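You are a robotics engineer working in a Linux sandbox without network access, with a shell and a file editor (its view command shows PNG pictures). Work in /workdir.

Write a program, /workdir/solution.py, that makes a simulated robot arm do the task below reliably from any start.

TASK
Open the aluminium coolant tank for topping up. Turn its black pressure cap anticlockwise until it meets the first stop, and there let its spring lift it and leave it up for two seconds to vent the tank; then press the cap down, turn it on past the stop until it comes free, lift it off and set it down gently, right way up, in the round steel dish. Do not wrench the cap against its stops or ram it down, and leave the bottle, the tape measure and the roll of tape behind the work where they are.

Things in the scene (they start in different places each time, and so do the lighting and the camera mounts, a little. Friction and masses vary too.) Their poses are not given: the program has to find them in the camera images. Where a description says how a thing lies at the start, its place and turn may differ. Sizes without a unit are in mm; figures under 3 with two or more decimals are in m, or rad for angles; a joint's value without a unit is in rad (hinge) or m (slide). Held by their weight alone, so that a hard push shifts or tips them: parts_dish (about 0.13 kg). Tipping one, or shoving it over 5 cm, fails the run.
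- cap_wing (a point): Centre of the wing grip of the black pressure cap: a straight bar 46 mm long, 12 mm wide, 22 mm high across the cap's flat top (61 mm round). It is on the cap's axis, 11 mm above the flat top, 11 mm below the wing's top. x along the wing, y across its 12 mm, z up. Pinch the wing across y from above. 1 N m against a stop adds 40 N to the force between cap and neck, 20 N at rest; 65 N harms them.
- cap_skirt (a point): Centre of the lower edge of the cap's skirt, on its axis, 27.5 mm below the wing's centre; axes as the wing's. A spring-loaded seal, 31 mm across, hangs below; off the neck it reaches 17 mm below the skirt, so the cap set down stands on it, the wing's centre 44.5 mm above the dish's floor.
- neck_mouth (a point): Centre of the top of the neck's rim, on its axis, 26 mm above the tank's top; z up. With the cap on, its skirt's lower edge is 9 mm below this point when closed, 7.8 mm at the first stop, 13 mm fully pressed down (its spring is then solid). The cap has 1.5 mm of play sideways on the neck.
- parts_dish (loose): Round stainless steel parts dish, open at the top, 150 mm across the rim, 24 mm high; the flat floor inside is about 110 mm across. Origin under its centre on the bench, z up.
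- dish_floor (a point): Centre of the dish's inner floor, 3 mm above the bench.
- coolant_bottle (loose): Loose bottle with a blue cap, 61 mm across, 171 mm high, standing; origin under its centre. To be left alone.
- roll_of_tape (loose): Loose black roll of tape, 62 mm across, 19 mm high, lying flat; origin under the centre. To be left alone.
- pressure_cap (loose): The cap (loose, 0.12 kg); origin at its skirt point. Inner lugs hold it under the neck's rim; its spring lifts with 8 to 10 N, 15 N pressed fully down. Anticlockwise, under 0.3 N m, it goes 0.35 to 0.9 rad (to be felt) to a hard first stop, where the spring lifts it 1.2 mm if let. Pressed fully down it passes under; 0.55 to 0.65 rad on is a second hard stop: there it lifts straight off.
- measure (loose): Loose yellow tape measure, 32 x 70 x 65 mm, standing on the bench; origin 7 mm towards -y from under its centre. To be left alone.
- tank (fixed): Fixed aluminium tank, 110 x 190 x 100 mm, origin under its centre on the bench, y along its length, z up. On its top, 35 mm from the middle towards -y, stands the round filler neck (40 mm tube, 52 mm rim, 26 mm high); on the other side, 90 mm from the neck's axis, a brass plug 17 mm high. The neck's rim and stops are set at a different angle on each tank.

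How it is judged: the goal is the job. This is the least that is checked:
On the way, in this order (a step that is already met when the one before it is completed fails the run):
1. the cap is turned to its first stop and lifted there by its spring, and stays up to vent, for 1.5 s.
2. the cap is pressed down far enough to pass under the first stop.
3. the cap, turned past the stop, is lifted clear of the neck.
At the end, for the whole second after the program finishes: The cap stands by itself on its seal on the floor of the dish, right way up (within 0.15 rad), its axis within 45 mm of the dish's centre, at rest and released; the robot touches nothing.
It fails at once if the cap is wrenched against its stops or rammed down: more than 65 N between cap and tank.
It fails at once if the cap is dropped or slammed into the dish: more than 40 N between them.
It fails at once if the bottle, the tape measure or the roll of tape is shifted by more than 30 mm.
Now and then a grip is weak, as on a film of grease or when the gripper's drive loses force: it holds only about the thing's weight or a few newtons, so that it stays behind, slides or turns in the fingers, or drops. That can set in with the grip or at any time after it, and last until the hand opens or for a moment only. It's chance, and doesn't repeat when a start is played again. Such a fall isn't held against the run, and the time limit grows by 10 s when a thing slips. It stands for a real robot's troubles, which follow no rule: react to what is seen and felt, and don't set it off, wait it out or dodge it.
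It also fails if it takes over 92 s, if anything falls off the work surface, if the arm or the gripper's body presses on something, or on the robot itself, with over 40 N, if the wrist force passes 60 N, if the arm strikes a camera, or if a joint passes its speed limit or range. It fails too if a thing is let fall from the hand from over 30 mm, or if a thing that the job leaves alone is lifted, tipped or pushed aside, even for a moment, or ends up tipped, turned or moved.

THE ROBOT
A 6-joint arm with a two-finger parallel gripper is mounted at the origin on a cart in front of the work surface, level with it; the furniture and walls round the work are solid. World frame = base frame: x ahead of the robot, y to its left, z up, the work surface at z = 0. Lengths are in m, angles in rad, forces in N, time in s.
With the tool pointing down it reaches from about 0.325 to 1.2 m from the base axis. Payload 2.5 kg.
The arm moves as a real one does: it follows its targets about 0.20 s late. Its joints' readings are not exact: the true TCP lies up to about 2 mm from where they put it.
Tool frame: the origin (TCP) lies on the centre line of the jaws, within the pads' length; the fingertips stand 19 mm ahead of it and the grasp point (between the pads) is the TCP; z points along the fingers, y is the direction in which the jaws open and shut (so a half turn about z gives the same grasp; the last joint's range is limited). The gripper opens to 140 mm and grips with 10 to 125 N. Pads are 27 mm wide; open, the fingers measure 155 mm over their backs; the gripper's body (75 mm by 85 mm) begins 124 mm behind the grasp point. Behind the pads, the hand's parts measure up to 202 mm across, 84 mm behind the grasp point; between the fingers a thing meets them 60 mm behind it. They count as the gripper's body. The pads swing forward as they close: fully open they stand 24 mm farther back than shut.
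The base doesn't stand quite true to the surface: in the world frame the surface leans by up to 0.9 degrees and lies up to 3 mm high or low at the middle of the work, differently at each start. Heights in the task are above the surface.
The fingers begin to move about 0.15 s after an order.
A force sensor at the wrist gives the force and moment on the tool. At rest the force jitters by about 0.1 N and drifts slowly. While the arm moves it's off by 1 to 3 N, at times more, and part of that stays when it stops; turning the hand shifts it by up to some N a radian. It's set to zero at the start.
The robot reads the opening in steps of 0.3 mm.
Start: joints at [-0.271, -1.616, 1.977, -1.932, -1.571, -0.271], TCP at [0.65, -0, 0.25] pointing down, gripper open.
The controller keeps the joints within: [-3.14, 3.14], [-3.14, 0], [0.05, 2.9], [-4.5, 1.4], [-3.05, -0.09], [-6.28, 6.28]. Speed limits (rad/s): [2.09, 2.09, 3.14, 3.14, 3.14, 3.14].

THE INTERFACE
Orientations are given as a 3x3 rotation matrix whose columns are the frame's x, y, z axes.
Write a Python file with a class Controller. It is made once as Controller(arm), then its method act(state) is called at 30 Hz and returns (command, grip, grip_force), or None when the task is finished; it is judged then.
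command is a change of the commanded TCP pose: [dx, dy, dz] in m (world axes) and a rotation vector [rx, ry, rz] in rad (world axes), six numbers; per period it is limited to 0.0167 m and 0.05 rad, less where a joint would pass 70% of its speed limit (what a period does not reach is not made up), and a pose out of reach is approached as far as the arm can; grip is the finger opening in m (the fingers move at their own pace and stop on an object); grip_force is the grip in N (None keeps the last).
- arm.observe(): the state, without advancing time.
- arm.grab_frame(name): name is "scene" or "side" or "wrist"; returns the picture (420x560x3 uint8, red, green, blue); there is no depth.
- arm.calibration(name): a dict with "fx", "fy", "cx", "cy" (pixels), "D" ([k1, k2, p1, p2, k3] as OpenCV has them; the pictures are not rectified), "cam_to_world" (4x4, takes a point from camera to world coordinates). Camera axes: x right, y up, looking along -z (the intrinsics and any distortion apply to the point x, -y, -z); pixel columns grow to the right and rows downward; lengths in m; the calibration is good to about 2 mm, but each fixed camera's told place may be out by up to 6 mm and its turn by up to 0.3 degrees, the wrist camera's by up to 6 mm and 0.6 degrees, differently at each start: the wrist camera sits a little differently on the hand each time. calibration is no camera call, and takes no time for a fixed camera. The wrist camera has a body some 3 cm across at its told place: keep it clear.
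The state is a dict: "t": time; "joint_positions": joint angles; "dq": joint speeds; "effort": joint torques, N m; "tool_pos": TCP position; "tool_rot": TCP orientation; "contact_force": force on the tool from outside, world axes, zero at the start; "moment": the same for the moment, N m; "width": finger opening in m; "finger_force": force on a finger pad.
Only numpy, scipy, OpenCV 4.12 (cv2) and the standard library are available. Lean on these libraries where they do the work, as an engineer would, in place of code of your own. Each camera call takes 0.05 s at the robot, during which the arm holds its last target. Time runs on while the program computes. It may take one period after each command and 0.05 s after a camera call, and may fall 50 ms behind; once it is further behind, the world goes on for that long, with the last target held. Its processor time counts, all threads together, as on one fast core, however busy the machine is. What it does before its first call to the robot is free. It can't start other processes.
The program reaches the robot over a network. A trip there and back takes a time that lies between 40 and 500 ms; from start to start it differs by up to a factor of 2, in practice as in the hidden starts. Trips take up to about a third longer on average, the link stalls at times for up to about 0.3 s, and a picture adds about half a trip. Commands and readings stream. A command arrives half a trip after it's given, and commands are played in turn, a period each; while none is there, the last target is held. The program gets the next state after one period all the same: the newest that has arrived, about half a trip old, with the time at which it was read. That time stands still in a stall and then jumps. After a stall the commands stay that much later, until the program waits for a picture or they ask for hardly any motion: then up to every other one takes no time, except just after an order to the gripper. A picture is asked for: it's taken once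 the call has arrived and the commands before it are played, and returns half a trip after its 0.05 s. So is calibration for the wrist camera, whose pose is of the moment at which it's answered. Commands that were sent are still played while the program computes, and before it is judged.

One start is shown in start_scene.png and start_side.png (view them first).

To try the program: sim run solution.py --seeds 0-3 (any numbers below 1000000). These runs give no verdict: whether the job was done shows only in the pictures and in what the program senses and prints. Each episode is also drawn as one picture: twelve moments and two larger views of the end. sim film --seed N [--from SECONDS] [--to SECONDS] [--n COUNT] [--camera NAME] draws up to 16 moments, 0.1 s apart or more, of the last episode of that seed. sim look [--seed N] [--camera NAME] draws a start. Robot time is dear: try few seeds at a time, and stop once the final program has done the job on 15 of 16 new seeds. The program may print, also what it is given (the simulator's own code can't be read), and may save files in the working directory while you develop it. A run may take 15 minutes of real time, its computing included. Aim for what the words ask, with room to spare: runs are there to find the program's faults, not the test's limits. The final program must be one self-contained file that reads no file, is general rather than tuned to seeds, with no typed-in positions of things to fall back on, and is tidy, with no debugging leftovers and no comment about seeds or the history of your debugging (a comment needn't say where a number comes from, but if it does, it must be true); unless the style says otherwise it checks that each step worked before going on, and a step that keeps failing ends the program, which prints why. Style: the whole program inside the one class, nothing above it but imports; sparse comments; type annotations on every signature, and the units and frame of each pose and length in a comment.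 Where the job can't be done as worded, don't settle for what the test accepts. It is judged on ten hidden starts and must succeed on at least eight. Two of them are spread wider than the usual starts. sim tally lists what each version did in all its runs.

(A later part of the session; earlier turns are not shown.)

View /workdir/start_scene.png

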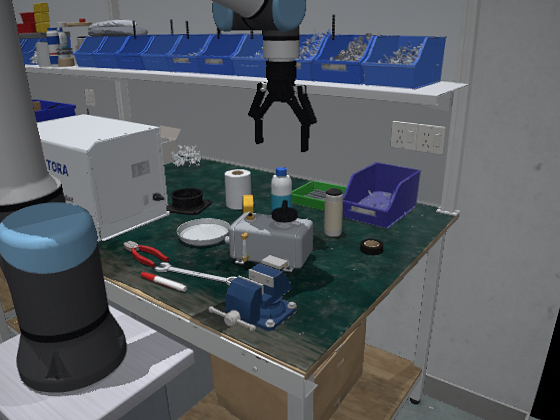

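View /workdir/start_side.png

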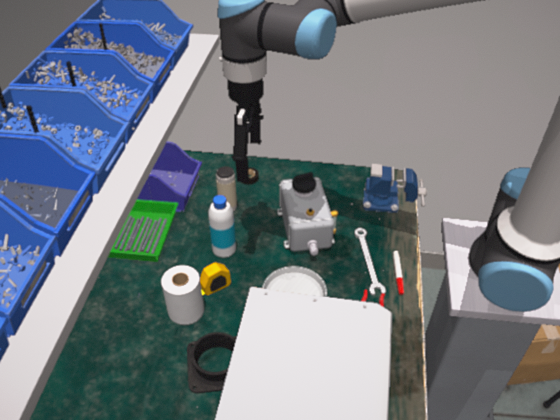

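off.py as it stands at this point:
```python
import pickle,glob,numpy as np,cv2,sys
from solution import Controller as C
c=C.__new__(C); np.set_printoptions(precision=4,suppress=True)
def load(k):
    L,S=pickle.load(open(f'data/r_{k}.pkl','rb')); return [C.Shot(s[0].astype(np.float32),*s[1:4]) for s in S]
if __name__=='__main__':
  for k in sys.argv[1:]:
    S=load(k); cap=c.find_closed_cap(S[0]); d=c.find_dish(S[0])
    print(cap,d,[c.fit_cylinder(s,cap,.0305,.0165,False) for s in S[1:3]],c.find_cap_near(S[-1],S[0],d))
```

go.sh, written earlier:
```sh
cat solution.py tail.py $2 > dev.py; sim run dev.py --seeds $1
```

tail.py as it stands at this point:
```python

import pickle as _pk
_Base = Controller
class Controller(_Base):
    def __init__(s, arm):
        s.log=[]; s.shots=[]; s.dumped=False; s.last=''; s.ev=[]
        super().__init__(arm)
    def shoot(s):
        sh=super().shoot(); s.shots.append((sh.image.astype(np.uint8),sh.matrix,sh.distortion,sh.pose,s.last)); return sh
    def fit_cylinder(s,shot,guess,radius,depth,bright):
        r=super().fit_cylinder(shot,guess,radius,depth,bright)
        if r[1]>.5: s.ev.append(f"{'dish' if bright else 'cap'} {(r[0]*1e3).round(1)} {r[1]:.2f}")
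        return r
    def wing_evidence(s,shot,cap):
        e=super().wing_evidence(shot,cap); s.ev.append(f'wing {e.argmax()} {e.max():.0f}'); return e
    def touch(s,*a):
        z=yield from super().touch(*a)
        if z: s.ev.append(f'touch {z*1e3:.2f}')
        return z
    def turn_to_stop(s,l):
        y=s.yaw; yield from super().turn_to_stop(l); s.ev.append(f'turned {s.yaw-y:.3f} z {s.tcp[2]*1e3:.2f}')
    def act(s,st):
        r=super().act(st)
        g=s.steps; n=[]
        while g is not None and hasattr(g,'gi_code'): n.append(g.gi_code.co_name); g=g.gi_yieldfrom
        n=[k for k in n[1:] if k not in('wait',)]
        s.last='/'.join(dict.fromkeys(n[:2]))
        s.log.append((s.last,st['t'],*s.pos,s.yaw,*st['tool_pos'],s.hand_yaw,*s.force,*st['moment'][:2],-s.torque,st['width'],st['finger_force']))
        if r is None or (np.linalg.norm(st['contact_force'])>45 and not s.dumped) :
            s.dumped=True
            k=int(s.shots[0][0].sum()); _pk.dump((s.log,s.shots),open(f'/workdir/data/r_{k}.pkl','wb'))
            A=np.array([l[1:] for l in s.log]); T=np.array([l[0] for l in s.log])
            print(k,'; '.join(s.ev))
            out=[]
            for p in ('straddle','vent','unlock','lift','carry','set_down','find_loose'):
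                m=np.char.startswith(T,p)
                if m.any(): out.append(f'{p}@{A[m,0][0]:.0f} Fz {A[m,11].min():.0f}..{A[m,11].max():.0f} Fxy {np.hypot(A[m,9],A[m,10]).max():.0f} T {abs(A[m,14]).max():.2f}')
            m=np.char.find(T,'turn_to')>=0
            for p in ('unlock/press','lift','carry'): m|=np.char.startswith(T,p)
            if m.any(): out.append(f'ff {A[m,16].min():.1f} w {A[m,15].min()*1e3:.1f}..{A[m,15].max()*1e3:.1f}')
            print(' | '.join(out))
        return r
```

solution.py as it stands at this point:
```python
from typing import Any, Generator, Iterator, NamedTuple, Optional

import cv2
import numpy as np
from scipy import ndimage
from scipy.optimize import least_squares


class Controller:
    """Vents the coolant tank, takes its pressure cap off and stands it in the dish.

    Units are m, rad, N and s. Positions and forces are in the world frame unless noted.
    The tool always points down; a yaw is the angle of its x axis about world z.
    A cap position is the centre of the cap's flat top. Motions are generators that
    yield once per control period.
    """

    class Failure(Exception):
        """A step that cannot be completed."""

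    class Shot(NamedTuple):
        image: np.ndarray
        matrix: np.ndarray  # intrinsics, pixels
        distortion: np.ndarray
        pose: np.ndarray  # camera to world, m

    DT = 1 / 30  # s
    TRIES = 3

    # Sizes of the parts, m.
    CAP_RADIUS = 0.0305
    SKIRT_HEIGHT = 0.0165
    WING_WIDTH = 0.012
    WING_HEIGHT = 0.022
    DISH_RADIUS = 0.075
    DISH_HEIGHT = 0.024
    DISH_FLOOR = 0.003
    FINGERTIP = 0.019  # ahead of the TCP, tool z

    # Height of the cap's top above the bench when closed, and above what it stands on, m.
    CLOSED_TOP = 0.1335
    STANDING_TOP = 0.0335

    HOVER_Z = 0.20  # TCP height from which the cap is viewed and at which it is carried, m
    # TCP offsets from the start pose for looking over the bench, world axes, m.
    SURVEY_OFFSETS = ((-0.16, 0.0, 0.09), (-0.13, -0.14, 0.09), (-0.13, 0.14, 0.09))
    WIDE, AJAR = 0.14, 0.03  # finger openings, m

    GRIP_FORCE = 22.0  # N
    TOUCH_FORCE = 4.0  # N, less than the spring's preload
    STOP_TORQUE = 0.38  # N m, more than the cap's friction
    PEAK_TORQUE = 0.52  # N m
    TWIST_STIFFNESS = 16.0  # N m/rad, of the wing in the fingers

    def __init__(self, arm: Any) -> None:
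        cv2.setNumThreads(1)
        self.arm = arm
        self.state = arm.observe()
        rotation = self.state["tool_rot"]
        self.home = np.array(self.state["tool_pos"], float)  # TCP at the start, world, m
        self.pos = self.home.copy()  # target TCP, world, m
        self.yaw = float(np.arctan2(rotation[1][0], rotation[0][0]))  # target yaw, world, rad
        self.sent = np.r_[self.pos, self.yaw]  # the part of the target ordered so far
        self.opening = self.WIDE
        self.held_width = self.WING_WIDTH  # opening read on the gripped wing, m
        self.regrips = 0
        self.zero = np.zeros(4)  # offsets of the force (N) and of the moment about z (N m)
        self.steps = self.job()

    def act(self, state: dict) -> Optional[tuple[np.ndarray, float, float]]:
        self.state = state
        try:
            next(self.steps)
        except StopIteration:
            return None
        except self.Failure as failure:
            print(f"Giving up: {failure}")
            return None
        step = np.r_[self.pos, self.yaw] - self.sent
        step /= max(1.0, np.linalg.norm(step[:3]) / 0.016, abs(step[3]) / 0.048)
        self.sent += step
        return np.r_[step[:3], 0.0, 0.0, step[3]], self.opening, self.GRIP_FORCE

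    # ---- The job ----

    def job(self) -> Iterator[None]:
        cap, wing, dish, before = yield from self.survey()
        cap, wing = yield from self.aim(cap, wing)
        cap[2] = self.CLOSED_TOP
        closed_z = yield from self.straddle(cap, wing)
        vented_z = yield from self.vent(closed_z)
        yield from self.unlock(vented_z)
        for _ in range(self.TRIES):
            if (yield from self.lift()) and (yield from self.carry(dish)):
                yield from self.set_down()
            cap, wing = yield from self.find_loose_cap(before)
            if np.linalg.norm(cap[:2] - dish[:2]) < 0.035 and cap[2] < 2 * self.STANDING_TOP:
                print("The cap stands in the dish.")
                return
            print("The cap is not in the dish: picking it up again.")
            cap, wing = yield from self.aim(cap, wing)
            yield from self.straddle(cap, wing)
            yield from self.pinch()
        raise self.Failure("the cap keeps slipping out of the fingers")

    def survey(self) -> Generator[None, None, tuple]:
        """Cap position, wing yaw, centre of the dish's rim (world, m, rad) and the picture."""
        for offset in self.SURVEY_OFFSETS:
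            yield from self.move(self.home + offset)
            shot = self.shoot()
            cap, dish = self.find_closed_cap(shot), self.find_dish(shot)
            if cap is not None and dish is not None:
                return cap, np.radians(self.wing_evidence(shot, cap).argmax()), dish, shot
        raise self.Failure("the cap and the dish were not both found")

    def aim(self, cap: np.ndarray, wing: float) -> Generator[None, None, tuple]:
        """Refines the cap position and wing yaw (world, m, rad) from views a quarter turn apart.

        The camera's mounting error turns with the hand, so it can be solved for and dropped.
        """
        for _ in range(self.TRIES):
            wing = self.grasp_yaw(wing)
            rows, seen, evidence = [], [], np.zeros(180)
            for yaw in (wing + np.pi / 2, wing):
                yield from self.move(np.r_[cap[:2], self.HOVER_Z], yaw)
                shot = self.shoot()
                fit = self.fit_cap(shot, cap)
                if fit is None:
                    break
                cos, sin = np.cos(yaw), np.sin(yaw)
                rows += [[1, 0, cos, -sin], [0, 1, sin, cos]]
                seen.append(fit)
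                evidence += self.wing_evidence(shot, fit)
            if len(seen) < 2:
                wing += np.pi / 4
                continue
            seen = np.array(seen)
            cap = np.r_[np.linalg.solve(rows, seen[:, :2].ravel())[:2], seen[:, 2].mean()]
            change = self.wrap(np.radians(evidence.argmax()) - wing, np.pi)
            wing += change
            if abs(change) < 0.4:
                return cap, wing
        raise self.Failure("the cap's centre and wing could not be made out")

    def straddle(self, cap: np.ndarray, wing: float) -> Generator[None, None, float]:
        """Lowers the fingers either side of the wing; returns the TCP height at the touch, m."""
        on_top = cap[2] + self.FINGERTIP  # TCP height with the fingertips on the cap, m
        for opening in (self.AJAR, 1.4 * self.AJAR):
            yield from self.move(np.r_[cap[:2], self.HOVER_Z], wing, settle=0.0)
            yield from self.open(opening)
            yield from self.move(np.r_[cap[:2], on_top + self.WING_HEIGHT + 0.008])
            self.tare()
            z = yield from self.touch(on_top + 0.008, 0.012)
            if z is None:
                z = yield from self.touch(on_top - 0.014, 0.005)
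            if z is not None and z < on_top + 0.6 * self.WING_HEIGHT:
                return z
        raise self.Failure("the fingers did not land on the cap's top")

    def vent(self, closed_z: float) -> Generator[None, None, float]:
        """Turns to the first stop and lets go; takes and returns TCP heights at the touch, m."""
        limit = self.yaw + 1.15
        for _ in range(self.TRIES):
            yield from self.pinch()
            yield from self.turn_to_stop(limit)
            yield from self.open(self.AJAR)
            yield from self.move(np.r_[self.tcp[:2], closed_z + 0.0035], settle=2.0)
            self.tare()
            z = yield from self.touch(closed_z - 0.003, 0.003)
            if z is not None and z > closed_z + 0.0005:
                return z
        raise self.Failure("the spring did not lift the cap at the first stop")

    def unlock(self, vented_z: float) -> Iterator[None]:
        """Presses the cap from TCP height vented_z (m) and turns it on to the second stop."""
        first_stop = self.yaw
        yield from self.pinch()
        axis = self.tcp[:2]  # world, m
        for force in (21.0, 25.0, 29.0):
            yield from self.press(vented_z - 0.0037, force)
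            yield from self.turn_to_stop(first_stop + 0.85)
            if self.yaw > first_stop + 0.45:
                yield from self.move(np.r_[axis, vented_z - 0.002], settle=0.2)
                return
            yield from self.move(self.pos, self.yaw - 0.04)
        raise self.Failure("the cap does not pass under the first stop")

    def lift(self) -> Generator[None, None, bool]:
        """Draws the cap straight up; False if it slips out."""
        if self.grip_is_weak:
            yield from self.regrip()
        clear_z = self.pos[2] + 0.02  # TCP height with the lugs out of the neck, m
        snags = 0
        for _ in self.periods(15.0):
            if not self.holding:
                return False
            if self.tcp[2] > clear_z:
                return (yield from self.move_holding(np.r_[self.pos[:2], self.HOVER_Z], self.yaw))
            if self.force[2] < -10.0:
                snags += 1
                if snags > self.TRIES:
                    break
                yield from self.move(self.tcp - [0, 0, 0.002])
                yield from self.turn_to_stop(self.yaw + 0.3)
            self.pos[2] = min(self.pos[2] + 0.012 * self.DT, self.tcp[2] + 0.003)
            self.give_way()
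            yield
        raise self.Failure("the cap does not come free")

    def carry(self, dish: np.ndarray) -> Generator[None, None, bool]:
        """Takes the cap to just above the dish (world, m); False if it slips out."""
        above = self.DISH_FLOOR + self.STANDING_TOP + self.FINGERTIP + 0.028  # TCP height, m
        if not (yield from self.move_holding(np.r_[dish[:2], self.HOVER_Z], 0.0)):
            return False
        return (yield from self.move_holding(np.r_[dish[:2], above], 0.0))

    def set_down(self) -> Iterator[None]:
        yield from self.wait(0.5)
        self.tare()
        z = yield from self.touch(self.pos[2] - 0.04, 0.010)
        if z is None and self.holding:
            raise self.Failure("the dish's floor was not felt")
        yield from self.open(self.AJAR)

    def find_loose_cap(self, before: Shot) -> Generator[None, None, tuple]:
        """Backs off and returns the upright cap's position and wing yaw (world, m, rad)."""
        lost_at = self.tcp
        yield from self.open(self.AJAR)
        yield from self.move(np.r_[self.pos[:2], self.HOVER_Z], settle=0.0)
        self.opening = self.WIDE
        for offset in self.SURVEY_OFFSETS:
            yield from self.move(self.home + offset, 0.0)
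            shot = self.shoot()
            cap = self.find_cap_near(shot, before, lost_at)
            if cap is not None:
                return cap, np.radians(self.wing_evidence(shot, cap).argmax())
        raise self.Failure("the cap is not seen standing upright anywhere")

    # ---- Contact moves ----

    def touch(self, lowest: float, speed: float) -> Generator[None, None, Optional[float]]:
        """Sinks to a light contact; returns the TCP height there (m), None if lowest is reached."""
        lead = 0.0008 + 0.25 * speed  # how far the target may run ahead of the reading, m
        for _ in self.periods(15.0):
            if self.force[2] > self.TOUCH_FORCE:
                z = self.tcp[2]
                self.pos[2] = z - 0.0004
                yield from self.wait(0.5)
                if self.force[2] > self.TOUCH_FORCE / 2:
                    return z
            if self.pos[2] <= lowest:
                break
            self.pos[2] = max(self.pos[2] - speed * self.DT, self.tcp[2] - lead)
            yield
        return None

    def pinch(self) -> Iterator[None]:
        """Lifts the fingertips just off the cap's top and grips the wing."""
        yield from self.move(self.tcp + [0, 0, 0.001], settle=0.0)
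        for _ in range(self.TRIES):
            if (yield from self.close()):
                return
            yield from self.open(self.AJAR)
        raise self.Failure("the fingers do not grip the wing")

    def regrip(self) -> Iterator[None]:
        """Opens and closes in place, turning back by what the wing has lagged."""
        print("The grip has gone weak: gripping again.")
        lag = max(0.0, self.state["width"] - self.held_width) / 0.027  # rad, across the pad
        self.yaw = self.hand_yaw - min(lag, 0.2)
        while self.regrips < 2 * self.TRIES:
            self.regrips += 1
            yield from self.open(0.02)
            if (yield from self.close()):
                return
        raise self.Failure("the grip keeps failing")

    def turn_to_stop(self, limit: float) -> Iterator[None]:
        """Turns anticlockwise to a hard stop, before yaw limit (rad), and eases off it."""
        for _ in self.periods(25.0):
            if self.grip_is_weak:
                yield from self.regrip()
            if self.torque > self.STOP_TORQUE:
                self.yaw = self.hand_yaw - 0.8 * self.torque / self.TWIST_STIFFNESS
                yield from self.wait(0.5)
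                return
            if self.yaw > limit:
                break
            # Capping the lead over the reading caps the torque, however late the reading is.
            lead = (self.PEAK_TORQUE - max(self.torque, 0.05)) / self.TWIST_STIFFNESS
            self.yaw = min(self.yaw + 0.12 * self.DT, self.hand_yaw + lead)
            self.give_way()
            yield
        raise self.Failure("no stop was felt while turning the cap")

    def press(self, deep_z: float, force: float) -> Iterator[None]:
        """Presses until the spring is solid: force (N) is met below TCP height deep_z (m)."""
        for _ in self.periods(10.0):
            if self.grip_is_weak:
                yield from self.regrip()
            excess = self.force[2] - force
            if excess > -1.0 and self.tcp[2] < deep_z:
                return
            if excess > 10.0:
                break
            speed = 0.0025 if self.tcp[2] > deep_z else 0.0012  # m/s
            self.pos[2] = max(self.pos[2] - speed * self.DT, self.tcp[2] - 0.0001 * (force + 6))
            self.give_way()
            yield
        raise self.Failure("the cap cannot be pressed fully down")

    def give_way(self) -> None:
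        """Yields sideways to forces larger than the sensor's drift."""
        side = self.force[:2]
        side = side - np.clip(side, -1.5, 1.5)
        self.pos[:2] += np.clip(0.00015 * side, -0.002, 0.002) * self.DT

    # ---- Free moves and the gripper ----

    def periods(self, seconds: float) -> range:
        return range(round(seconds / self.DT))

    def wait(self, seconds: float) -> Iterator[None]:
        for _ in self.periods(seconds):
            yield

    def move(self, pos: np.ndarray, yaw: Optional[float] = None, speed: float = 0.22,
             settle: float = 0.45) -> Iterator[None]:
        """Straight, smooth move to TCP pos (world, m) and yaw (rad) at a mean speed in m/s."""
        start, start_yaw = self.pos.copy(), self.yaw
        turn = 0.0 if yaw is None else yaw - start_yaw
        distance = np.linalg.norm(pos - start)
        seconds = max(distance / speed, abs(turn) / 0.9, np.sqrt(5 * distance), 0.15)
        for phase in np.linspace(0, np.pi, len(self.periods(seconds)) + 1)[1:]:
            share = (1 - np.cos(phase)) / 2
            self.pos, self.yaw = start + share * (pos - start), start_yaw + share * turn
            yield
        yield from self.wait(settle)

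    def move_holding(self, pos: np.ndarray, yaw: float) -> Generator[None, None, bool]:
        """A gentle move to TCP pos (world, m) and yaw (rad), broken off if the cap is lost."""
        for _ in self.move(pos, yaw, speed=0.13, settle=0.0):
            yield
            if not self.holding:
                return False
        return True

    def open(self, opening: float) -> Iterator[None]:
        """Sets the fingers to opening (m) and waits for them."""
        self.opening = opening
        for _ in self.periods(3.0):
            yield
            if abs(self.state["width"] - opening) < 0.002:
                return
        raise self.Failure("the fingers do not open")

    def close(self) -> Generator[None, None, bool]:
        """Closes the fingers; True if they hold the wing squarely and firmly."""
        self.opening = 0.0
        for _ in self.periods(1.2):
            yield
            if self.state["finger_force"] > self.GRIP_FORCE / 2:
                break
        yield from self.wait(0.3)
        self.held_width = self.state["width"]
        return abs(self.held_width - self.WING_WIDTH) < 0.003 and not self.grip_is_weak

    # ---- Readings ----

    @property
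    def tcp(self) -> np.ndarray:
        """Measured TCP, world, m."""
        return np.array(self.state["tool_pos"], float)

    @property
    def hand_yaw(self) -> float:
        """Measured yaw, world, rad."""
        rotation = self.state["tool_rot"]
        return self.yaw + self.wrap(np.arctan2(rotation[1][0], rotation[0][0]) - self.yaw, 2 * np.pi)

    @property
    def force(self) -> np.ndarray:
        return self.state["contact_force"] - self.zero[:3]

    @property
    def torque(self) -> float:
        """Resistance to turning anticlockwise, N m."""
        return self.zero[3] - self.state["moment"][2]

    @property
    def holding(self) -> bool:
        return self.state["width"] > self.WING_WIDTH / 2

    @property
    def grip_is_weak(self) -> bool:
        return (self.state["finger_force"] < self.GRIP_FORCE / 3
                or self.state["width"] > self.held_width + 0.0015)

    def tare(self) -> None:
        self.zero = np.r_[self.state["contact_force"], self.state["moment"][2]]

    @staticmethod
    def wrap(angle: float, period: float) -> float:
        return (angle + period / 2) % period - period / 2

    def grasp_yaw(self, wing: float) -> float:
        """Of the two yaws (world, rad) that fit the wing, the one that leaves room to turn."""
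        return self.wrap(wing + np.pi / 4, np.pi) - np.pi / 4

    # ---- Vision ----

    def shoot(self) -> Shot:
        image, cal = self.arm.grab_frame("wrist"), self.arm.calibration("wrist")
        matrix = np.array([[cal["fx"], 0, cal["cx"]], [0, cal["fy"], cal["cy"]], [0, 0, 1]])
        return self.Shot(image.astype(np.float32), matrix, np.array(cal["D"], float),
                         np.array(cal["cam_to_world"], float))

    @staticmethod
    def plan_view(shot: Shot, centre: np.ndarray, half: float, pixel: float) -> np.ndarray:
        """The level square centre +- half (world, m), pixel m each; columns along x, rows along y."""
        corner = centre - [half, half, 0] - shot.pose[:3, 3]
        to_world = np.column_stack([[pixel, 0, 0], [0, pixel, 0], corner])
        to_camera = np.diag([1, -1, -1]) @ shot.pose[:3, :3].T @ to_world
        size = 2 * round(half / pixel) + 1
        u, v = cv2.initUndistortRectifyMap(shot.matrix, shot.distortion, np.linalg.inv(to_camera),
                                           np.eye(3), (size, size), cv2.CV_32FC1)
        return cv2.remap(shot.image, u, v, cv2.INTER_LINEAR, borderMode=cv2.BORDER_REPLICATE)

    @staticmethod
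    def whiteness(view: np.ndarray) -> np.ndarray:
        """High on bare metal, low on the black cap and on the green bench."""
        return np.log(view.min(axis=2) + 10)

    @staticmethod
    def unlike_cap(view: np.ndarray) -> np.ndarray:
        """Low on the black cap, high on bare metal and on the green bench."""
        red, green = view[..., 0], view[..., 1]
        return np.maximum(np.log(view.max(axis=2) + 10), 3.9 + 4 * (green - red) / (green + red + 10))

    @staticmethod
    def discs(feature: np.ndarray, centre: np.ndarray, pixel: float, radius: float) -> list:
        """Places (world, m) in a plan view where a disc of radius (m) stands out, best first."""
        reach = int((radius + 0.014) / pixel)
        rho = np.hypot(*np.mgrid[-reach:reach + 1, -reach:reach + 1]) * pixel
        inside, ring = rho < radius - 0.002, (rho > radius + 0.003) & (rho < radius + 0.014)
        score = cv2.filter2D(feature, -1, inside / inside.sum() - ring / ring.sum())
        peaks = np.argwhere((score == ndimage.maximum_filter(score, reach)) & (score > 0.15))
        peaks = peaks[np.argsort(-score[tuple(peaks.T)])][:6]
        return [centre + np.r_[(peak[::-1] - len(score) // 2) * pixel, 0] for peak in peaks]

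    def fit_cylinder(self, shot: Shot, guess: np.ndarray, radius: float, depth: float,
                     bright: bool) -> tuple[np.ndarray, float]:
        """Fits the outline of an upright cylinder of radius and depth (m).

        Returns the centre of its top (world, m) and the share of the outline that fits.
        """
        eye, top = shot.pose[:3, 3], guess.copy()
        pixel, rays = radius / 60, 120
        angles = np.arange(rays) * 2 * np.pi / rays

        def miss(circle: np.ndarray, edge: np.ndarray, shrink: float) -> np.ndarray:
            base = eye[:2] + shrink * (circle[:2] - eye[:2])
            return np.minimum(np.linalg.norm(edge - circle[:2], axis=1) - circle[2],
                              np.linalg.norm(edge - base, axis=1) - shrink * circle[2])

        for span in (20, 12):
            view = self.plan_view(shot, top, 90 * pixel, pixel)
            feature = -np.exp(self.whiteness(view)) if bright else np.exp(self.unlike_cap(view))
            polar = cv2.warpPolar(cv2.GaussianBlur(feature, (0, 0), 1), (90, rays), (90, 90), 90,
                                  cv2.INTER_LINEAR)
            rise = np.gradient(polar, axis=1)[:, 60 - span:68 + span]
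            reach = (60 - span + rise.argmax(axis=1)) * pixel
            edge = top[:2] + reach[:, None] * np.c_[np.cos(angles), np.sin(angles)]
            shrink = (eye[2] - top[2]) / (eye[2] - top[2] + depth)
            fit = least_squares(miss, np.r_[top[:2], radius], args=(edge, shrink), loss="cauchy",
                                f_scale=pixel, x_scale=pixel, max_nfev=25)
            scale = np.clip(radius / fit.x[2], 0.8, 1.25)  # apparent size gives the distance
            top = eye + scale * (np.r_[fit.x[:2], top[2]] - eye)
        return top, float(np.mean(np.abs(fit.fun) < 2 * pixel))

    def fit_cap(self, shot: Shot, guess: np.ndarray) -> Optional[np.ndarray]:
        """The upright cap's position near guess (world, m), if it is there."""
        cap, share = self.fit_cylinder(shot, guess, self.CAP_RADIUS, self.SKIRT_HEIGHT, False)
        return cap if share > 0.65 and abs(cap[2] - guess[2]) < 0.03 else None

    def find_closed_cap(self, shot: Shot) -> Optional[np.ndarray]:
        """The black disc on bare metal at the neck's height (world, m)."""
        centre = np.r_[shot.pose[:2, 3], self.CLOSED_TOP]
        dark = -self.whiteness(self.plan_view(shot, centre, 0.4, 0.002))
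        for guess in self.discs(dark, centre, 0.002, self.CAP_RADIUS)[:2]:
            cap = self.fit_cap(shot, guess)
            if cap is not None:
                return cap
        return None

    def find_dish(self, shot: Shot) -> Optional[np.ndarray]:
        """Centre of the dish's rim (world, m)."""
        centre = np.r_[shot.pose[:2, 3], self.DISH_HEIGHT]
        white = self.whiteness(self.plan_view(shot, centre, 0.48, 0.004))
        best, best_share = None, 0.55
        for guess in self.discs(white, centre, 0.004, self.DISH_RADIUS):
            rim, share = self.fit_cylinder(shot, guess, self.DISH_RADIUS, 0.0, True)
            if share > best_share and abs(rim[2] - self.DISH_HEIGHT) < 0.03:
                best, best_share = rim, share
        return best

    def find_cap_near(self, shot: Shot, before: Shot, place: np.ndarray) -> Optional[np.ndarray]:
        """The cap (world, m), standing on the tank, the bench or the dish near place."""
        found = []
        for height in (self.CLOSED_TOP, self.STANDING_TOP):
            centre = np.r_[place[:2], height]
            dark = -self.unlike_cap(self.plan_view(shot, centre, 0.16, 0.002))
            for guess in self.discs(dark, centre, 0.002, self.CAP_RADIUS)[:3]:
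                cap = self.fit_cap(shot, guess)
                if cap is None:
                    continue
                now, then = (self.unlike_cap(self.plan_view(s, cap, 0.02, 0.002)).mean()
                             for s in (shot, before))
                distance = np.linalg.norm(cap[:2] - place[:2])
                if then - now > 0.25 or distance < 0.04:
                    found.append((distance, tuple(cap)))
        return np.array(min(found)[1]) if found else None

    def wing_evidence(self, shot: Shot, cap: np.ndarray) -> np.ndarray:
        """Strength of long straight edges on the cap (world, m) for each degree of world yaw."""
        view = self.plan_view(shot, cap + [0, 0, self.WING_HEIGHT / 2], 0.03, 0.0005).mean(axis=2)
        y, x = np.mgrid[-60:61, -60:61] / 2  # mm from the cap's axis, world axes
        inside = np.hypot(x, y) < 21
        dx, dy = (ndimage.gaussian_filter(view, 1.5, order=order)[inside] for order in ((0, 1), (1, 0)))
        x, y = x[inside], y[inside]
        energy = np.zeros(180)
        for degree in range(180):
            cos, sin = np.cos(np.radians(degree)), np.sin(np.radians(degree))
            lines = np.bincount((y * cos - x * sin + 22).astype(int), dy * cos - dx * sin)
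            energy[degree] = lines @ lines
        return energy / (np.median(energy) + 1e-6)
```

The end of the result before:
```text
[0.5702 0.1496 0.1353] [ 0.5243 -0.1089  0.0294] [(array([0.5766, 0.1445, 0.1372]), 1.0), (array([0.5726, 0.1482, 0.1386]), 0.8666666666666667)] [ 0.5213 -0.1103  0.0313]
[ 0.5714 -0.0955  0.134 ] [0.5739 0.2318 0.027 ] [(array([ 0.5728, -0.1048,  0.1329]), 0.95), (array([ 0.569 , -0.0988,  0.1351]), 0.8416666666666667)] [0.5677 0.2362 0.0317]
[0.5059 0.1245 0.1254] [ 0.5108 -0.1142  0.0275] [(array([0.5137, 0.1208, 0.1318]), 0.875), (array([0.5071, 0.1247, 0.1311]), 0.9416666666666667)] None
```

```bash
cd /workdir; python3 - <<'E'
s=open('solution.py').read()
a=s.index("            feature = -np.exp"); b=s.index("            edge = top[:2]")
s=s[:a]+'''            level = np.exp(self.whiteness(view) if bright else self.unlike_cap(view))
            polar = cv2.warpPolar(cv2.GaussianBlur(level, (0, 0), 1), (90, rays), (90, 90), 90,
                                  cv2.INTER_LINEAR)[:, 60 - span:68 + span]
            rise = np.gradient(polar, axis=1) * (-1 if bright else 1)
            # Relative contrast tells the outline from shadows; absolute contrast places it truly.
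            rough = (rise / polar).argmax(axis=1)
            near = np.abs(np.arange(polar.shape[1]) - rough[:, None]) <= 3
            reach = (60 - span + (rise * near).argmax(axis=1)) * pixel
'''+s[b:]
open('solution.py','w').write(s)
E
python3 off.py 69470917 68475419 64947449; sh go.sh 3-8
```

```text
[0.5701 0.1502 0.1342] [ 0.5243 -0.1089  0.0294] [(array([0.5766, 0.1444, 0.1371]), 1.0), (array([0.5721, 0.1483, 0.1375]), 0.9916666666666667)] [ 0.5213 -0.1103  0.0313]
[ 0.5714 -0.0961  0.1322] [0.5739 0.2318 0.027 ] [(array([ 0.5728, -0.1047,  0.1329]), 0.9916666666666667), (array([ 0.5686, -0.0993,  0.1337]), 0.975)] [0.5677 0.2374 0.0292]
[0.5058 0.1245 0.1254] [ 0.5108 -0.1142  0.0275] [(array([0.5137, 0.1208, 0.1316]), 0.975), (array([0.507 , 0.1247, 0.1309]), 0.9833333333333333)] [ 0.5066 -0.1207  0.0254]
seed 3: ran (53.3 s, 0.18 s of it while the program computed)
  peaks (forces smoothed over 0.04 s; joint_speed as a share of its limit): {'wrist_N': 24.29, 'joint_speed': 0.51}
  printed:
    The cap stands in the dish.
    62792408 cap [ 559.3 -202.7  125.5] 0.89; dish [541.8 235.2  28.4] 1.00; wing 20 36; cap [ 558.5 -200.4  129.6] 0.98; wing 20 34; cap [ 557.1 -200.1  129.3] 0.92; wing 20 15; touch 148.00; turned 0.473 z 149.44; touch 149.23; turned 0.593 z 144.71; touch 53.49; cap [538.3 238.4  28.2] 0.87; cap [538.2 238.6  27.9] 0.87; wing 0 34
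    straddle@7 Fz -1..9 Fxy 4 T 0.02 | vent@14 Fz -0..11 Fxy 6 T 0.50 | unlock@26 Fz -0..24 Fxy 8 T 0.49 | lift@38 Fz -2..11 Fxy 4 T 0.06 | carry@40 Fz -3..1 Fxy 4 T 0.01 | set_down@44 Fz -3..7 Fxy 2 T 0.01 | find_loose@49 Fz 0..3 Fxy 2 T 0.01 | ff 25.0 w 10.8..10.8
seed 4: ran (51.79 s, 0.23 s of it while the program computed)
  peaks (forces smoothed over 0.04 s; joint_speed as a share of its limit): {'wrist_N': 24.48, 'joint_speed': 0.44}
  printed:
    The cap stands in the dish.
    59037582 cap [502.2 123.9 126.6] 0.97; dish [ 551.5 -204.2   28.6] 1.00; wing 173 45; cap [505.1 124.3 131.1] 0.97; wing 173 5; cap [505.5 123.  132.3] 1.00; wing 133 2; touch 155.13; turned 0.606 z 156.54; touch 156.32; turned 0.577 z 151.73; touch 60.02; cap [ 554.5 -206.2   30.5] 0.97; cap [ 554.5 -206.2   30.5] 0.94; wing 1 46
    straddle@6 Fz -0..9 Fxy 5 T 0.03 | vent@12 Fz -1..11 Fxy 6 T 0.47 | unlock@25 Fz -1..23 Fxy 8 T 0.39 | lift@37 Fz -2..10 Fxy 4 T 0.04 | carry@40 Fz -3..0 Fxy 3 T 0.02 | set_down@44 Fz -4..7 Fxy 2 T 0.01 | find_loose@48 Fz 0..4 Fxy 3 T 0.01 | ff 25.0 w 10.8..10.8
seed 5: ran (59.04 s, 0.2 s of it while the program computed)
  peaks (forces smoothed over 0.04 s; joint_speed as a share of its limit): {'wrist_N': 24.75, 'joint_speed': 0.53}
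  printed:
    The cap stands in the dish.
    54761262 cap [ 500.  -195.   121.5] 0.92; dish [587.3 101.4  27.2] 1.00; wing 5 36; cap [ 498.9 -184.5  124.1] 0.99; wing 6 43; cap [ 500.7 -189.9  125.4] 0.96; wing 5 7; touch 148.55; turned 0.775 z 149.87; touch 149.74; turned 0.591 z 145.34; touch 56.64; cap [590.9  98.8  26.6] 1.00; cap [590.9  98.8  27.2] 1.00; wing 179 7
    straddle@6 Fz -1..9 Fxy 5 T 0.06 | vent@14 Fz -1..11 Fxy 6 T 0.46 | unlock@29 Fz -0..24 Fxy 8 T 0.50 | lift@44 Fz -2..12 Fxy 5 T 0.08 | carry@47 Fz -2..1 Fxy 3 T 0.04 | set_down@50 Fz -3..7 Fxy 2 T 0.05 | find_loose@55 Fz -0..4 Fxy 2 T 0.02 | ff 25.0 w 10.8..10.8
seed 6: ran (50.78 s, 0.24 s of it while the program computed)
  peaks (forces smoothed over 0.04 s; joint_speed as a share of its limit): {'wrist_N': 23.95, 'joint_speed': 0.44}
  printed:
    The cap stands in the dish.
    57317651 cap [470.1 131.8 135. ] 0.94; dish [609.4 -63.8  34. ] 1.00; wing 11 56; cap [477.  131.8 139.6] 0.99; wing 12 25; cap [473.8 130.2 139.9] 1.00; wing 11 25; touch 155.76; turned 0.424 z 157.01; touch 156.89; turned 0.574 z 152.30; touch 58.25; cap [607.7 -64.7  38.2] 1.00; cap [607.7 -64.7  38. ] 1.00; cap [728.4  79.3 134.7] 0.59; wing 0 55
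    straddle@7 Fz -1..10 Fxy 5 T 0.03 | vent@12 Fz -0..11 Fxy 6 T 0.47 | unlock@24 Fz 0..24 Fxy 8 T 0.41 | lift@36 Fz -2..11 Fxy 6 T 0.04 | carry@40 Fz -3..1 Fxy 2 T 0.05 | set_down@42 Fz -3..8 Fxy 3 T 0.05 | find_loose@47 Fz -1..3 Fxy 2 T 0.03 | ff 25.1 w 10.8..10.8
seed 7: ran (65.93 s, 0.2 s of it while the program computed)
  peaks (forces smoothed over 0.04 s; joint_speed as a share of its limit): {'wrist_N': 26.2, 'joint_speed': 0.51}
  printed:
    The cap stands in the dish.
    59520165 cap [ 518.7 -146.1  128.4] 0.94; dish [479.2 139.4  31.8] 1.00; wing 0 46; cap [ 518.2 -145.4  131.6] 0.98; wing 153 5; cap [ 517.2 -143.2  132.4] 1.00; wing 143 3; cap [ 517.6 -144.6  132.3] 0.99; wing 158 4; cap [ 518.  -142.5  132.6] 1.00; wing 178 3; cap [ 518.2 -145.2  131.8] 1.00; wing 158 6; cap [ 517.4 -143.1  132.7] 1.00; wing 145 2; touch 150.95; turned 1.011 z 152.25; touch 152.07; turned 0.577 z 147.41; touch 57.89; cap [474.  138.3  34.3] 0.87; cap [473.8 138.6  33.6] 0.82; wing 0 40
    straddle@16 Fz -1..10 Fxy 5 T 0.05 | vent@23 Fz -1..10 Fxy 7 T 0.56 | unlock@40 Fz 0..25 Fxy 8 T 0.41 | lift@52 Fz -3..10 Fxy 5 T 0.07 | carry@55 Fz -3..1 Fxy 2 T 0.02 | set_down@58 Fz -4..8 Fxy 2 T 0.02 | find_loose@62 Fz -1..3 Fxy 3 T 0.01 | ff 19.5 w 10.8..13.1
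seed 8: ran (52.63 s, 0.17 s of it while the program computed)
  peaks (forces smoothed over 0.04 s; joint_speed as a share of its limit): {'wrist_N': 23.78, 'joint_speed': 0.44}
  printed:
    The cap stands in the dish.
    56833984 cap [595.7  99.9 129.7] 0.97; dish [ 522.9 -148.9   34. ] 1.00; wing 30 59; cap [598.7  98.  133.2] 1.00; wing 30 14; cap [596.   99.3 132.8] 0.97; wing 30 3; touch 151.56; turned 0.644 z 152.90; touch 152.79; turned 0.592 z 148.09; touch 56.08; cap [ 521.6 -153.5   29.3] 0.86; cap [ 521.7 -153.3   30.1] 0.89; wing 0 27
    straddle@7 Fz -1..10 Fxy 5 T 0.02 | vent@13 Fz -1..11 Fxy 5 T 0.51 | unlock@27 Fz -0..23 Fxy 7 T 0.48 | lift@38 Fz -2..11 Fxy 4 T 0.04 | carry@41 Fz -3..1 Fxy 4 T 0.04 | set_down@44 Fz -3..7 Fxy 2 T 0.02 | find_loose@49 Fz -1..4 Fxy 3 T 0.02 | ff 25.0 w 10.8..10.8
seed 3 drawn, picture: /workdir/pics/film_13_3.png
seed 4 drawn, picture: /workdir/pics/film_13_4.png
seed 5 drawn, picture: /workdir/pics/film_13_5.png
seed 6 drawn, picture: /workdir/pics/film_13_6.png
seed 7 drawn, picture: /workdir/pics/film_13_7.png
seed 8 drawn, picture: /workdir/pics/film_13_8.png
6 run
```

```bash
cd /workdir; cat > w.py <<'E'
from off import *
rows=[]
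for k in sys.argv[1:]:
    S=load(k); cap=c.find_closed_cap(S[0]); r=[]
    for s in (S[:-1]+[None]*7)[:7]:
        if s is None: r.append(np.zeros((241,241),np.uint8)); continue
        f=c.fit_cap(s,cap); v=c.plan_view(s,f+[0,0,.011],.036,.0003).mean(2); m=np.median(v[70:170,70:170])
        r.append(np.clip((v-m)*6+120,0,255).astype(np.uint8))
    rows.append(np.hstack(r))
cv2.imwrite('m1.png',np.vstack(rows))
E
python3 w.py 59520165 59037582 56833984 69470917
```

View /workdir/m1.png

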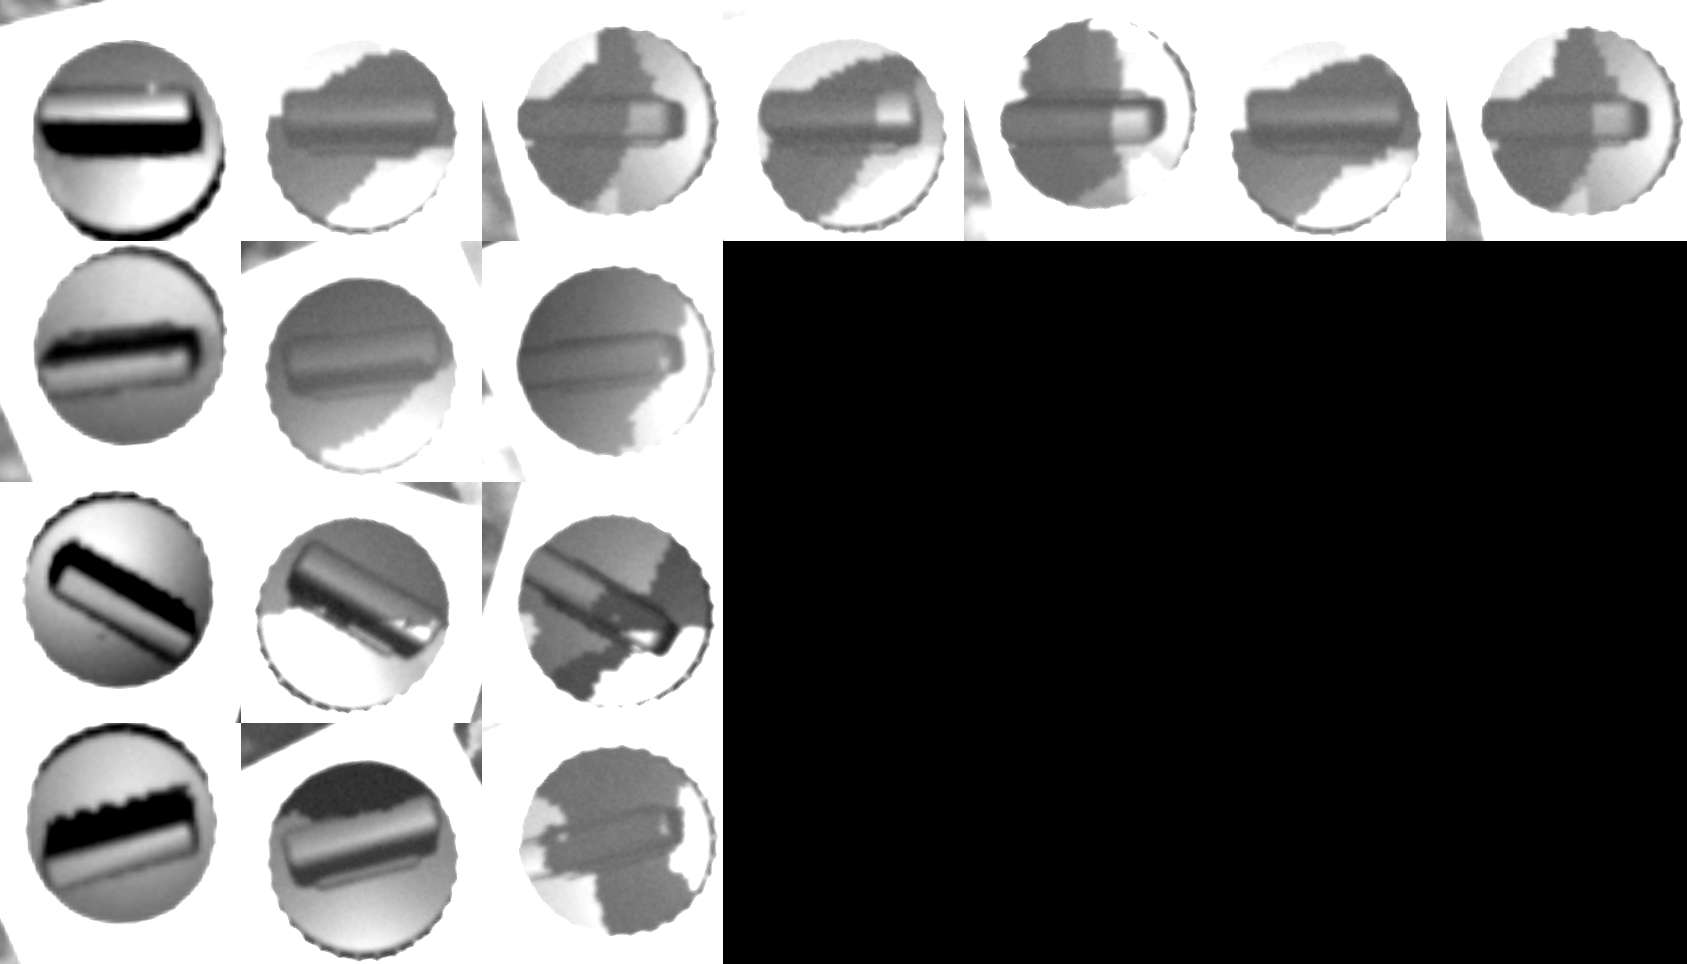

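```bash
cd /workdir; cat > w2.py <<'E'
from off import *
from scipy import ndimage
def ev(shot,cap,eps,pw,sig):
    view = c.plan_view(shot, cap + [0, 0, .011], 0.03, 0.0005).mean(axis=2)
    y, x = np.mgrid[-60:61, -60:61] / 2
    inside = np.hypot(x, y) < 22
    dx, dy = (ndimage.gaussian_filter(view, sig, order=o)[inside] for o in ((0, 1), (1, 0)))
    n=np.hypot(dx,dy)+eps; dx,dy=dx/n,dy/n
    x, y = x[inside], y[inside]; e=np.zeros(180)
    for d in range(180):
        cos, sin = np.cos(np.radians(d)), np.sin(np.radians(d))
        l = np.bincount((y * cos - x * sin + 23).astype(int), dy * cos - dx * sin)[9:37]
        e[d]=(abs(l/170)**pw).sum()
    return e
V=[]
for k in '69470917 68475419 64947449 62792408 59037582 54761262 57317651 59520165 56833984'.split():
    S=load(k); cap=c.find_closed_cap(S[0]); V.append([(s,c.fit_cap(s,cap)) for s in S[:-1]]+[(S[-1],c.find_cap_near(S[-1],S[0],c.find_dish(S[0])))])
for par in [(.1,4,1.5),(.3,4,1.5),(.2,6,1.5)]:
    print(par)
    for v in V:
        o=[]
        for s,f in v:
            e=ev(s,f,*par); a=e.argmax(); far=abs((np.arange(180)-a+90)%180-90)>15
            o.append(f'{a:3d} {e.max():.2f} x{e.max()/e[far].max():4.1f}')
        print(' | '.join(o))
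E
python3 w2.py
```

```text
(0.1, 4, 1.5)
164 12.16 x 8.8 | 166 11.90 x 5.5 | 166 1.92 x 5.1 |   0 2.68 x 5.1
 45 7.62 x 4.5 |  43 10.39 x 7.6 | 125 2.46 x 1.1 |   0 10.29 x 6.1
172 11.44 x 3.9 | 173 12.62 x16.3 | 173 2.85 x 6.6 |   0 9.00 x 4.5
 20 12.64 x 9.0 |  20 7.84 x11.1 |  20 2.03 x16.7 |   0 14.64 x 6.4
172 12.06 x 8.6 | 173 7.01 x 5.6 | 173 3.09 x 2.5 |   1 11.99 x 7.6
  6 12.94 x 6.8 |   6 11.13 x 8.3 |   5 6.22 x18.6 | 179 11.53 x14.1
 10 12.63 x 9.0 |  11 9.31 x14.6 |  11 6.41 x12.6 |   0 13.24 x16.9
  0 13.63 x 9.0 | 179 6.55 x 8.5 | 179 1.57 x 1.9 | 179 4.68 x 4.4 | 178 3.62 x 3.9 | 179 6.43 x 6.9 | 179 1.60 x 2.4 |   0 12.46 x 8.2
 29 12.20 x22.1 |  30 10.33 x 9.7 |  31 3.94 x14.7 |   0 13.15 x10.1
(0.3, 4, 1.5)
164 7.84 x 9.3 | 166 6.84 x 6.4 | 166 0.65 x 3.2 |   0 0.69 x 4.9
 45 3.42 x 5.1 |  43 5.42 x 9.6 |  45 0.77 x 1.4 |   0 4.88 x 6.9
172 7.79 x 4.1 | 173 7.59 x20.5 | 173 1.23 x 5.3 |   0 5.41 x 5.1
 20 8.90 x 9.5 |  20 2.89 x14.4 |  21 0.50 x15.9 |   0 10.86 x 6.6
172 7.58 x 9.4 | 173 2.37 x 6.0 | 173 0.95 x 4.3 |   1 6.64 x 8.4
  6 9.05 x 7.0 |   6 8.40 x 9.9 |   5 4.22 x23.4 | 179 7.67 x14.4
 10 8.25 x 9.6 |  12 4.82 x21.1 |  11 4.27 x31.6 |   0 9.40 x19.1
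  0 9.84 x 9.7 | 179 2.32 x 8.1 | 179 0.52 x 1.5 | 179 1.79 x 3.5 | 178 1.37 x 3.0 | 179 2.20 x 5.6 | 179 0.52 x 1.8 |   0 8.93 x 8.6
 30 9.15 x19.9 |  30 6.15 x 9.1 |  31 2.05 x14.1 |   0 9.01 x11.2
(0.2, 6, 1.5)
164 7.02 x17.7 | 166 6.17 x10.4 | 166 0.35 x 5.0 |   2 0.40 x 5.2
 45 3.09 x 9.3 |  45 5.04 x12.3 |  45 0.49 x 1.8 |   0 4.22 x11.0
172 6.88 x 6.5 | 173 6.71 x55.4 | 173 0.74 x 8.0 | 179 3.96 x 8.7
 20 7.69 x18.1 |  20 2.48 x31.2 |  21 0.28 x50.1 |   0 9.89 x10.8
172 6.65 x15.6 | 173 1.83 x 9.3 | 173 0.60 x 8.9 |   1 5.93 x13.9
  6 7.88 x13.1 |   6 7.26 x17.6 |   5 3.04 x78.1 | 179 6.70 x28.3
 10 7.44 x17.3 |  12 4.19 x46.9 |  11 3.29 x99.2 |   0 8.40 x39.6
  0 8.84 x18.3 | 179 1.84 x15.0 | 179 0.25 x 1.5 |   0 1.32 x 5.5 | 178 0.92 x 4.6 | 179 1.74 x 8.8 | 179 0.26 x 2.2 |   0 7.71 x13.4
 30 8.00 x49.5 |  31 5.15 x13.6 |  31 1.41 x40.8 |   0 8.06 x18.7
```

```bash
cd /workdir; python3 - <<'E'
s=open('solution.py').read()
def rep(a,b):
    global s
    assert s.count(a)==1,a
    s=s.replace(a,b)
def between(a,b,new):
    global s
    i=s.index(a); j=s.index(b,i) if b else len(s)
    s=s[:i]+new+s[j:]
between("    def job(","    def straddle(",'''    def job(self) -> Iterator[None]:
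        cap, dish, before = yield from self.survey()
        cap, wing = yield from self.aim(cap, before)
        cap[2] = self.CLOSED_TOP
        closed_z = yield from self.straddle(cap, wing)
        vented_z = yield from self.vent(closed_z)
        yield from self.unlock(vented_z)
        for attempt in range(self.TRIES):
            if (yield from self.lift()) and (yield from self.carry(dish)):
                yield from self.set_down()
            cap, shot = yield from self.look_again(before)
            moved_dish = self.find_dish(shot)
            dish = dish if moved_dish is None else moved_dish
            if np.linalg.norm(cap[:2] - dish[:2]) < 0.035 and cap[2] < 2 * self.STANDING_TOP:
                print("The cap stands in the dish.")
                return
            if attempt + 1 < self.TRIES:
                print("The cap is not in the dish: picking it up again.")
                cap, wing = yield from self.aim(cap, shot)
                yield from self.straddle(cap, wing)
                yield from self.pinch()
        raise self.Failure("the cap keeps slipping out of the fingers")

    def survey(self) -> Generator[None, None, tuple]:
        """Returns the cap position, the centre of the dish's rim (world, m) and their picture."""
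        for offset in self.SURVEY_OFFSETS:
            yield from self.move(self.home + offset)
            shot = self.shoot()
            cap, dish = self.find_closed_cap(shot), self.find_dish(shot)
            if cap is not None and dish is not None:
                return cap, dish, shot
        raise self.Failure("the cap and the dish were not both found")

    def aim(self, cap: np.ndarray, overview: Shot) -> Generator[None, None, tuple]:
        """Returns the cap position and grasp yaw (world, m, rad) from views a quarter turn apart.

        The camera's mounting error turns with the hand, so it can be solved for and dropped.
        """
        evidence = self.wing_evidence(overview, cap)
        for attempt in range(self.TRIES):
            along = self.grasp_yaw(np.radians(evidence.argmax()) + attempt * np.pi / 6)
            rows, seen = [], []
            for yaw in (along + np.pi / 2, along):
                yield from self.move(np.r_[cap[:2], self.HOVER_Z], yaw)
                shot = self.shoot()
                fit = self.fit_cap(shot, cap)
                if fit is None:
                    break
                cos, sin = np.cos(yaw), np.sin(yaw)
                rows += [[1, 0, cos, -sin], [0, 1, sin, cos]]
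                seen.append(fit)
                evidence += self.wing_evidence(shot, fit)
            if len(seen) == 2 and self.is_clear(evidence):
                seen = np.array(seen)
                axis = np.linalg.solve(rows, seen[:, :2].ravel())[:2]
                wing = along + self.wrap(np.radians(evidence.argmax()) - along, np.pi)
                return np.r_[axis, seen[:, 2].mean()], wing
        raise self.Failure("the cap's centre and wing could not be made out")

''')
between("    def lift(","    def carry(",'''    def lift(self) -> Generator[None, None, bool]:
        """Draws the cap straight up; False if it slips out."""
        start_z = self.pos[2]  # TCP height, m
        snags = 0
        for _ in self.periods(15.0):
            if not self.holding:
                return False
            if self.grip_is_weak:
                yield from self.touch(start_z - 0.002, 0.008)
                yield from self.regrip()
            if self.tcp[2] > start_z + 0.02:
                return (yield from self.move_holding(np.r_[self.pos[:2], self.HOVER_Z], self.yaw))
            if self.force[2] < -10.0:
                snags += 1
                if snags > self.TRIES:
                    break
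                yield from self.move(self.tcp - [0, 0, 0.002])
                yield from self.turn_to_stop(self.yaw + 0.3)
            self.pos[2] = min(self.pos[2] + 0.012 * self.DT, self.tcp[2] + 0.003)
            self.give_way()
            yield
        raise self.Failure("the cap does not come free")

''')
between("    def find_loose_cap(","    # ---- Contact",'''    def look_again(self, before: Shot) -> Generator[None, None, tuple]:
        """Backs off and returns the upright cap's position (world, m) and its picture."""
        left_at = self.tcp  # world, m
        yield from self.open(self.AJAR)
        yield from self.move(np.r_[self.pos[:2], self.HOVER_Z], settle=0.0)
        for offset in self.SURVEY_OFFSETS:
            yield from self.move(self.home + offset, 0.0, settle=0.0)
            yield from self.open(self.WIDE)
            yield from self.wait(0.3)
            shot = self.shoot()
            cap = self.find_cap_near(shot, before, left_at)
            if cap is not None and self.is_clear(self.wing_evidence(shot, cap)):
                return cap, shot
        raise self.Failure("the cap is not seen standing upright")

''')
between("    def wing_evidence(",None,'''    def wing_evidence(self, shot: Shot, cap: np.ndarray) -> np.ndarray:
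        """Strength of long straight edges on the cap (world, m) for each degree of world yaw."""
        view = self.plan_view(shot, cap + [0, 0, self.WING_HEIGHT / 2], 0.03, 0.0005).mean(axis=2)
        y, x = np.mgrid[-60:61, -60:61] / 2  # mm from the cap's axis, world axes
        inside = np.hypot(x, y) < 22
        x, y = x[inside], y[inside]
        slope = np.array([ndimage.gaussian_filter(view, 1.5, order=order)[inside]
                          for order in ((0, 1), (1, 0))])
        dx, dy = slope / (np.hypot(*slope) + 0.3)  # faint edges count as much as shadows
        evidence = np.zeros(180)
        for degree in range(180):
            cos, sin = np.cos(np.radians(degree)), np.sin(np.radians(degree))
            lines, _ = np.histogram(y * cos - x * sin, 28, (-14, 14), weights=dy * cos - dx * sin)
            evidence[degree] = np.sum(lines ** 4)
        return evidence

    @staticmethod
    def is_clear(evidence: np.ndarray) -> bool:
        """Whether one wing direction stands out from all others."""
        return evidence.max() > 2 * np.roll(evidence, -evidence.argmax())[16:-15].max()
''')
rep("self.tcp[2] - 0.0001 * (force + 6))","self.tcp[2] - 0.005)")
rep("z - 0.0004","z - 0.0005")
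rep("""        try:
            next(self.steps)""","""        try:
            if np.linalg.norm(self.force) > self.CRASH_FORCE:
                raise self.Failure("the hand has run into something")
            next(self.steps)""")
rep("    STOP_TORQUE =","    CRASH_FORCE = 42.0  # N\n    STOP_TORQUE =")
open('solution.py','w').write(s)
t=open('tail.py').read()
t=t.replace("{e.max():.0f}","{e.max()/170**4:.1f}").replace("'find_loose'","'look_again'")
open('tail.py','w').write(t)
E
cat > inj.py <<'E'

_B2=Controller
class Controller(_B2):
    """fault injection: lets the cap go once"""
    MODE='@M@'; AT=@A@
    n=0; t0=None; done=False
    def act(s,st):
        if s.t0 is not None and not s.done:
            st=dict(st)
            if st['t']-s.t0>.45: st['width']=0.0; st['finger_force']=0.0
            if s.last.startswith('look_again'): s.done=True
        r=super().act(st)
        if r is None: return r
        if s.t0 is None and s.last.startswith(s.MODE):
            s.n+=1
            if s.n>=s.AT: s.t0=st['t']; print('inject',s.t0,s.pos)
        if s.t0 is not None and not s.done: r=(r[0],0.0135,r[2])
        return r
E
sed "s/@M@/lift/;s/@A@/15/" inj.py > i1.py; sh go.sh 7 i1.py;  sed "s/@M@/carry/;s/@A@/30/" inj.py > i2.py; sh go.sh 3 i2.py
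```

```text
seed 7: ran (43.73 s, 0.1 s of it while the program computed)
  peaks (forces smoothed over 0.04 s; joint_speed as a share of its limit): {'wrist_N': 23.7, 'joint_speed': 0.51}
  printed:
    inject 37.8833 [ 0.51892183 -0.14356712  0.15601398]
    The grip has gone weak: gripping again.
    Giving up: the fingers do not open
    59520165 cap [ 518.7 -146.1  128.4] 0.94; dish [479.2 139.4  31.8] 1.00; wing 0 10.5; cap [ 518.2 -145.3  131.7] 0.98; wing 0 2.4; cap [ 517.2 -143.2  132.5] 1.00; wing 179 0.5; touch 150.90; turned 0.603 z 152.15; touch 152.09; turned 0.588 z 147.43; touch 155.28
    straddle@6 Fz -1..10 Fxy 5 T 0.05 | vent@13 Fz -0..12 Fxy 7 T 0.45 | unlock@26 Fz 0..23 Fxy 8 T 0.43 | lift@37 Fz -0..10 Fxy 6 T 0.08 | ff 0.0 w 0.0..13.5
seed 7 drawn, picture: /workdir/pics/film_14_7.png
1 run
seed 3: ran (49.92 s, 0.39 s of it while the program computed)
  peaks (forces smoothed over 0.04 s; joint_speed as a share of its limit): {'wrist_N': 23.66, 'joint_speed': 0.51}
  printed:
    inject 41.9917 [ 0.55456045 -0.11013579  0.2       ]
    Giving up: the cap is not seen standing upright
    62792408 cap [ 559.3 -202.7  125.5] 0.89; dish [541.8 235.2  28.4] 1.00; wing 20 8.9; cap [ 558.5 -200.4  129.6] 0.97; wing 20 2.9; cap [ 557.  -200.1  129.2] 0.92; wing 20 0.5; touch 148.00; turned 0.473 z 149.40; touch 149.29; turned 0.592 z 144.70; cap [ 722.1 -270.8   15.3] 0.95; cap [ 721.8 -270.3   16.3] 0.96; cap [ 724.9 -274.4   11.8] 0.84; cap [ 725.4 -275.6   10.3] 0.82
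    straddle@7 Fz -1..9 Fxy 4 T 0.02 | vent@14 Fz -0..11 Fxy 6 T 0.48 | unlock@26 Fz -0..23 Fxy 8 T 0.51 | lift@38 Fz -2..11 Fxy 5 T 0.05 | carry@41 Fz -2..1 Fxy 2 T 0.02 | look_again@42 Fz -2..2 Fxy 3 T 0.01 | ff 0.0 w 10.8..13.5
seed 3 drawn, picture: /workdir/pics/film_15_3.png
1 run
```

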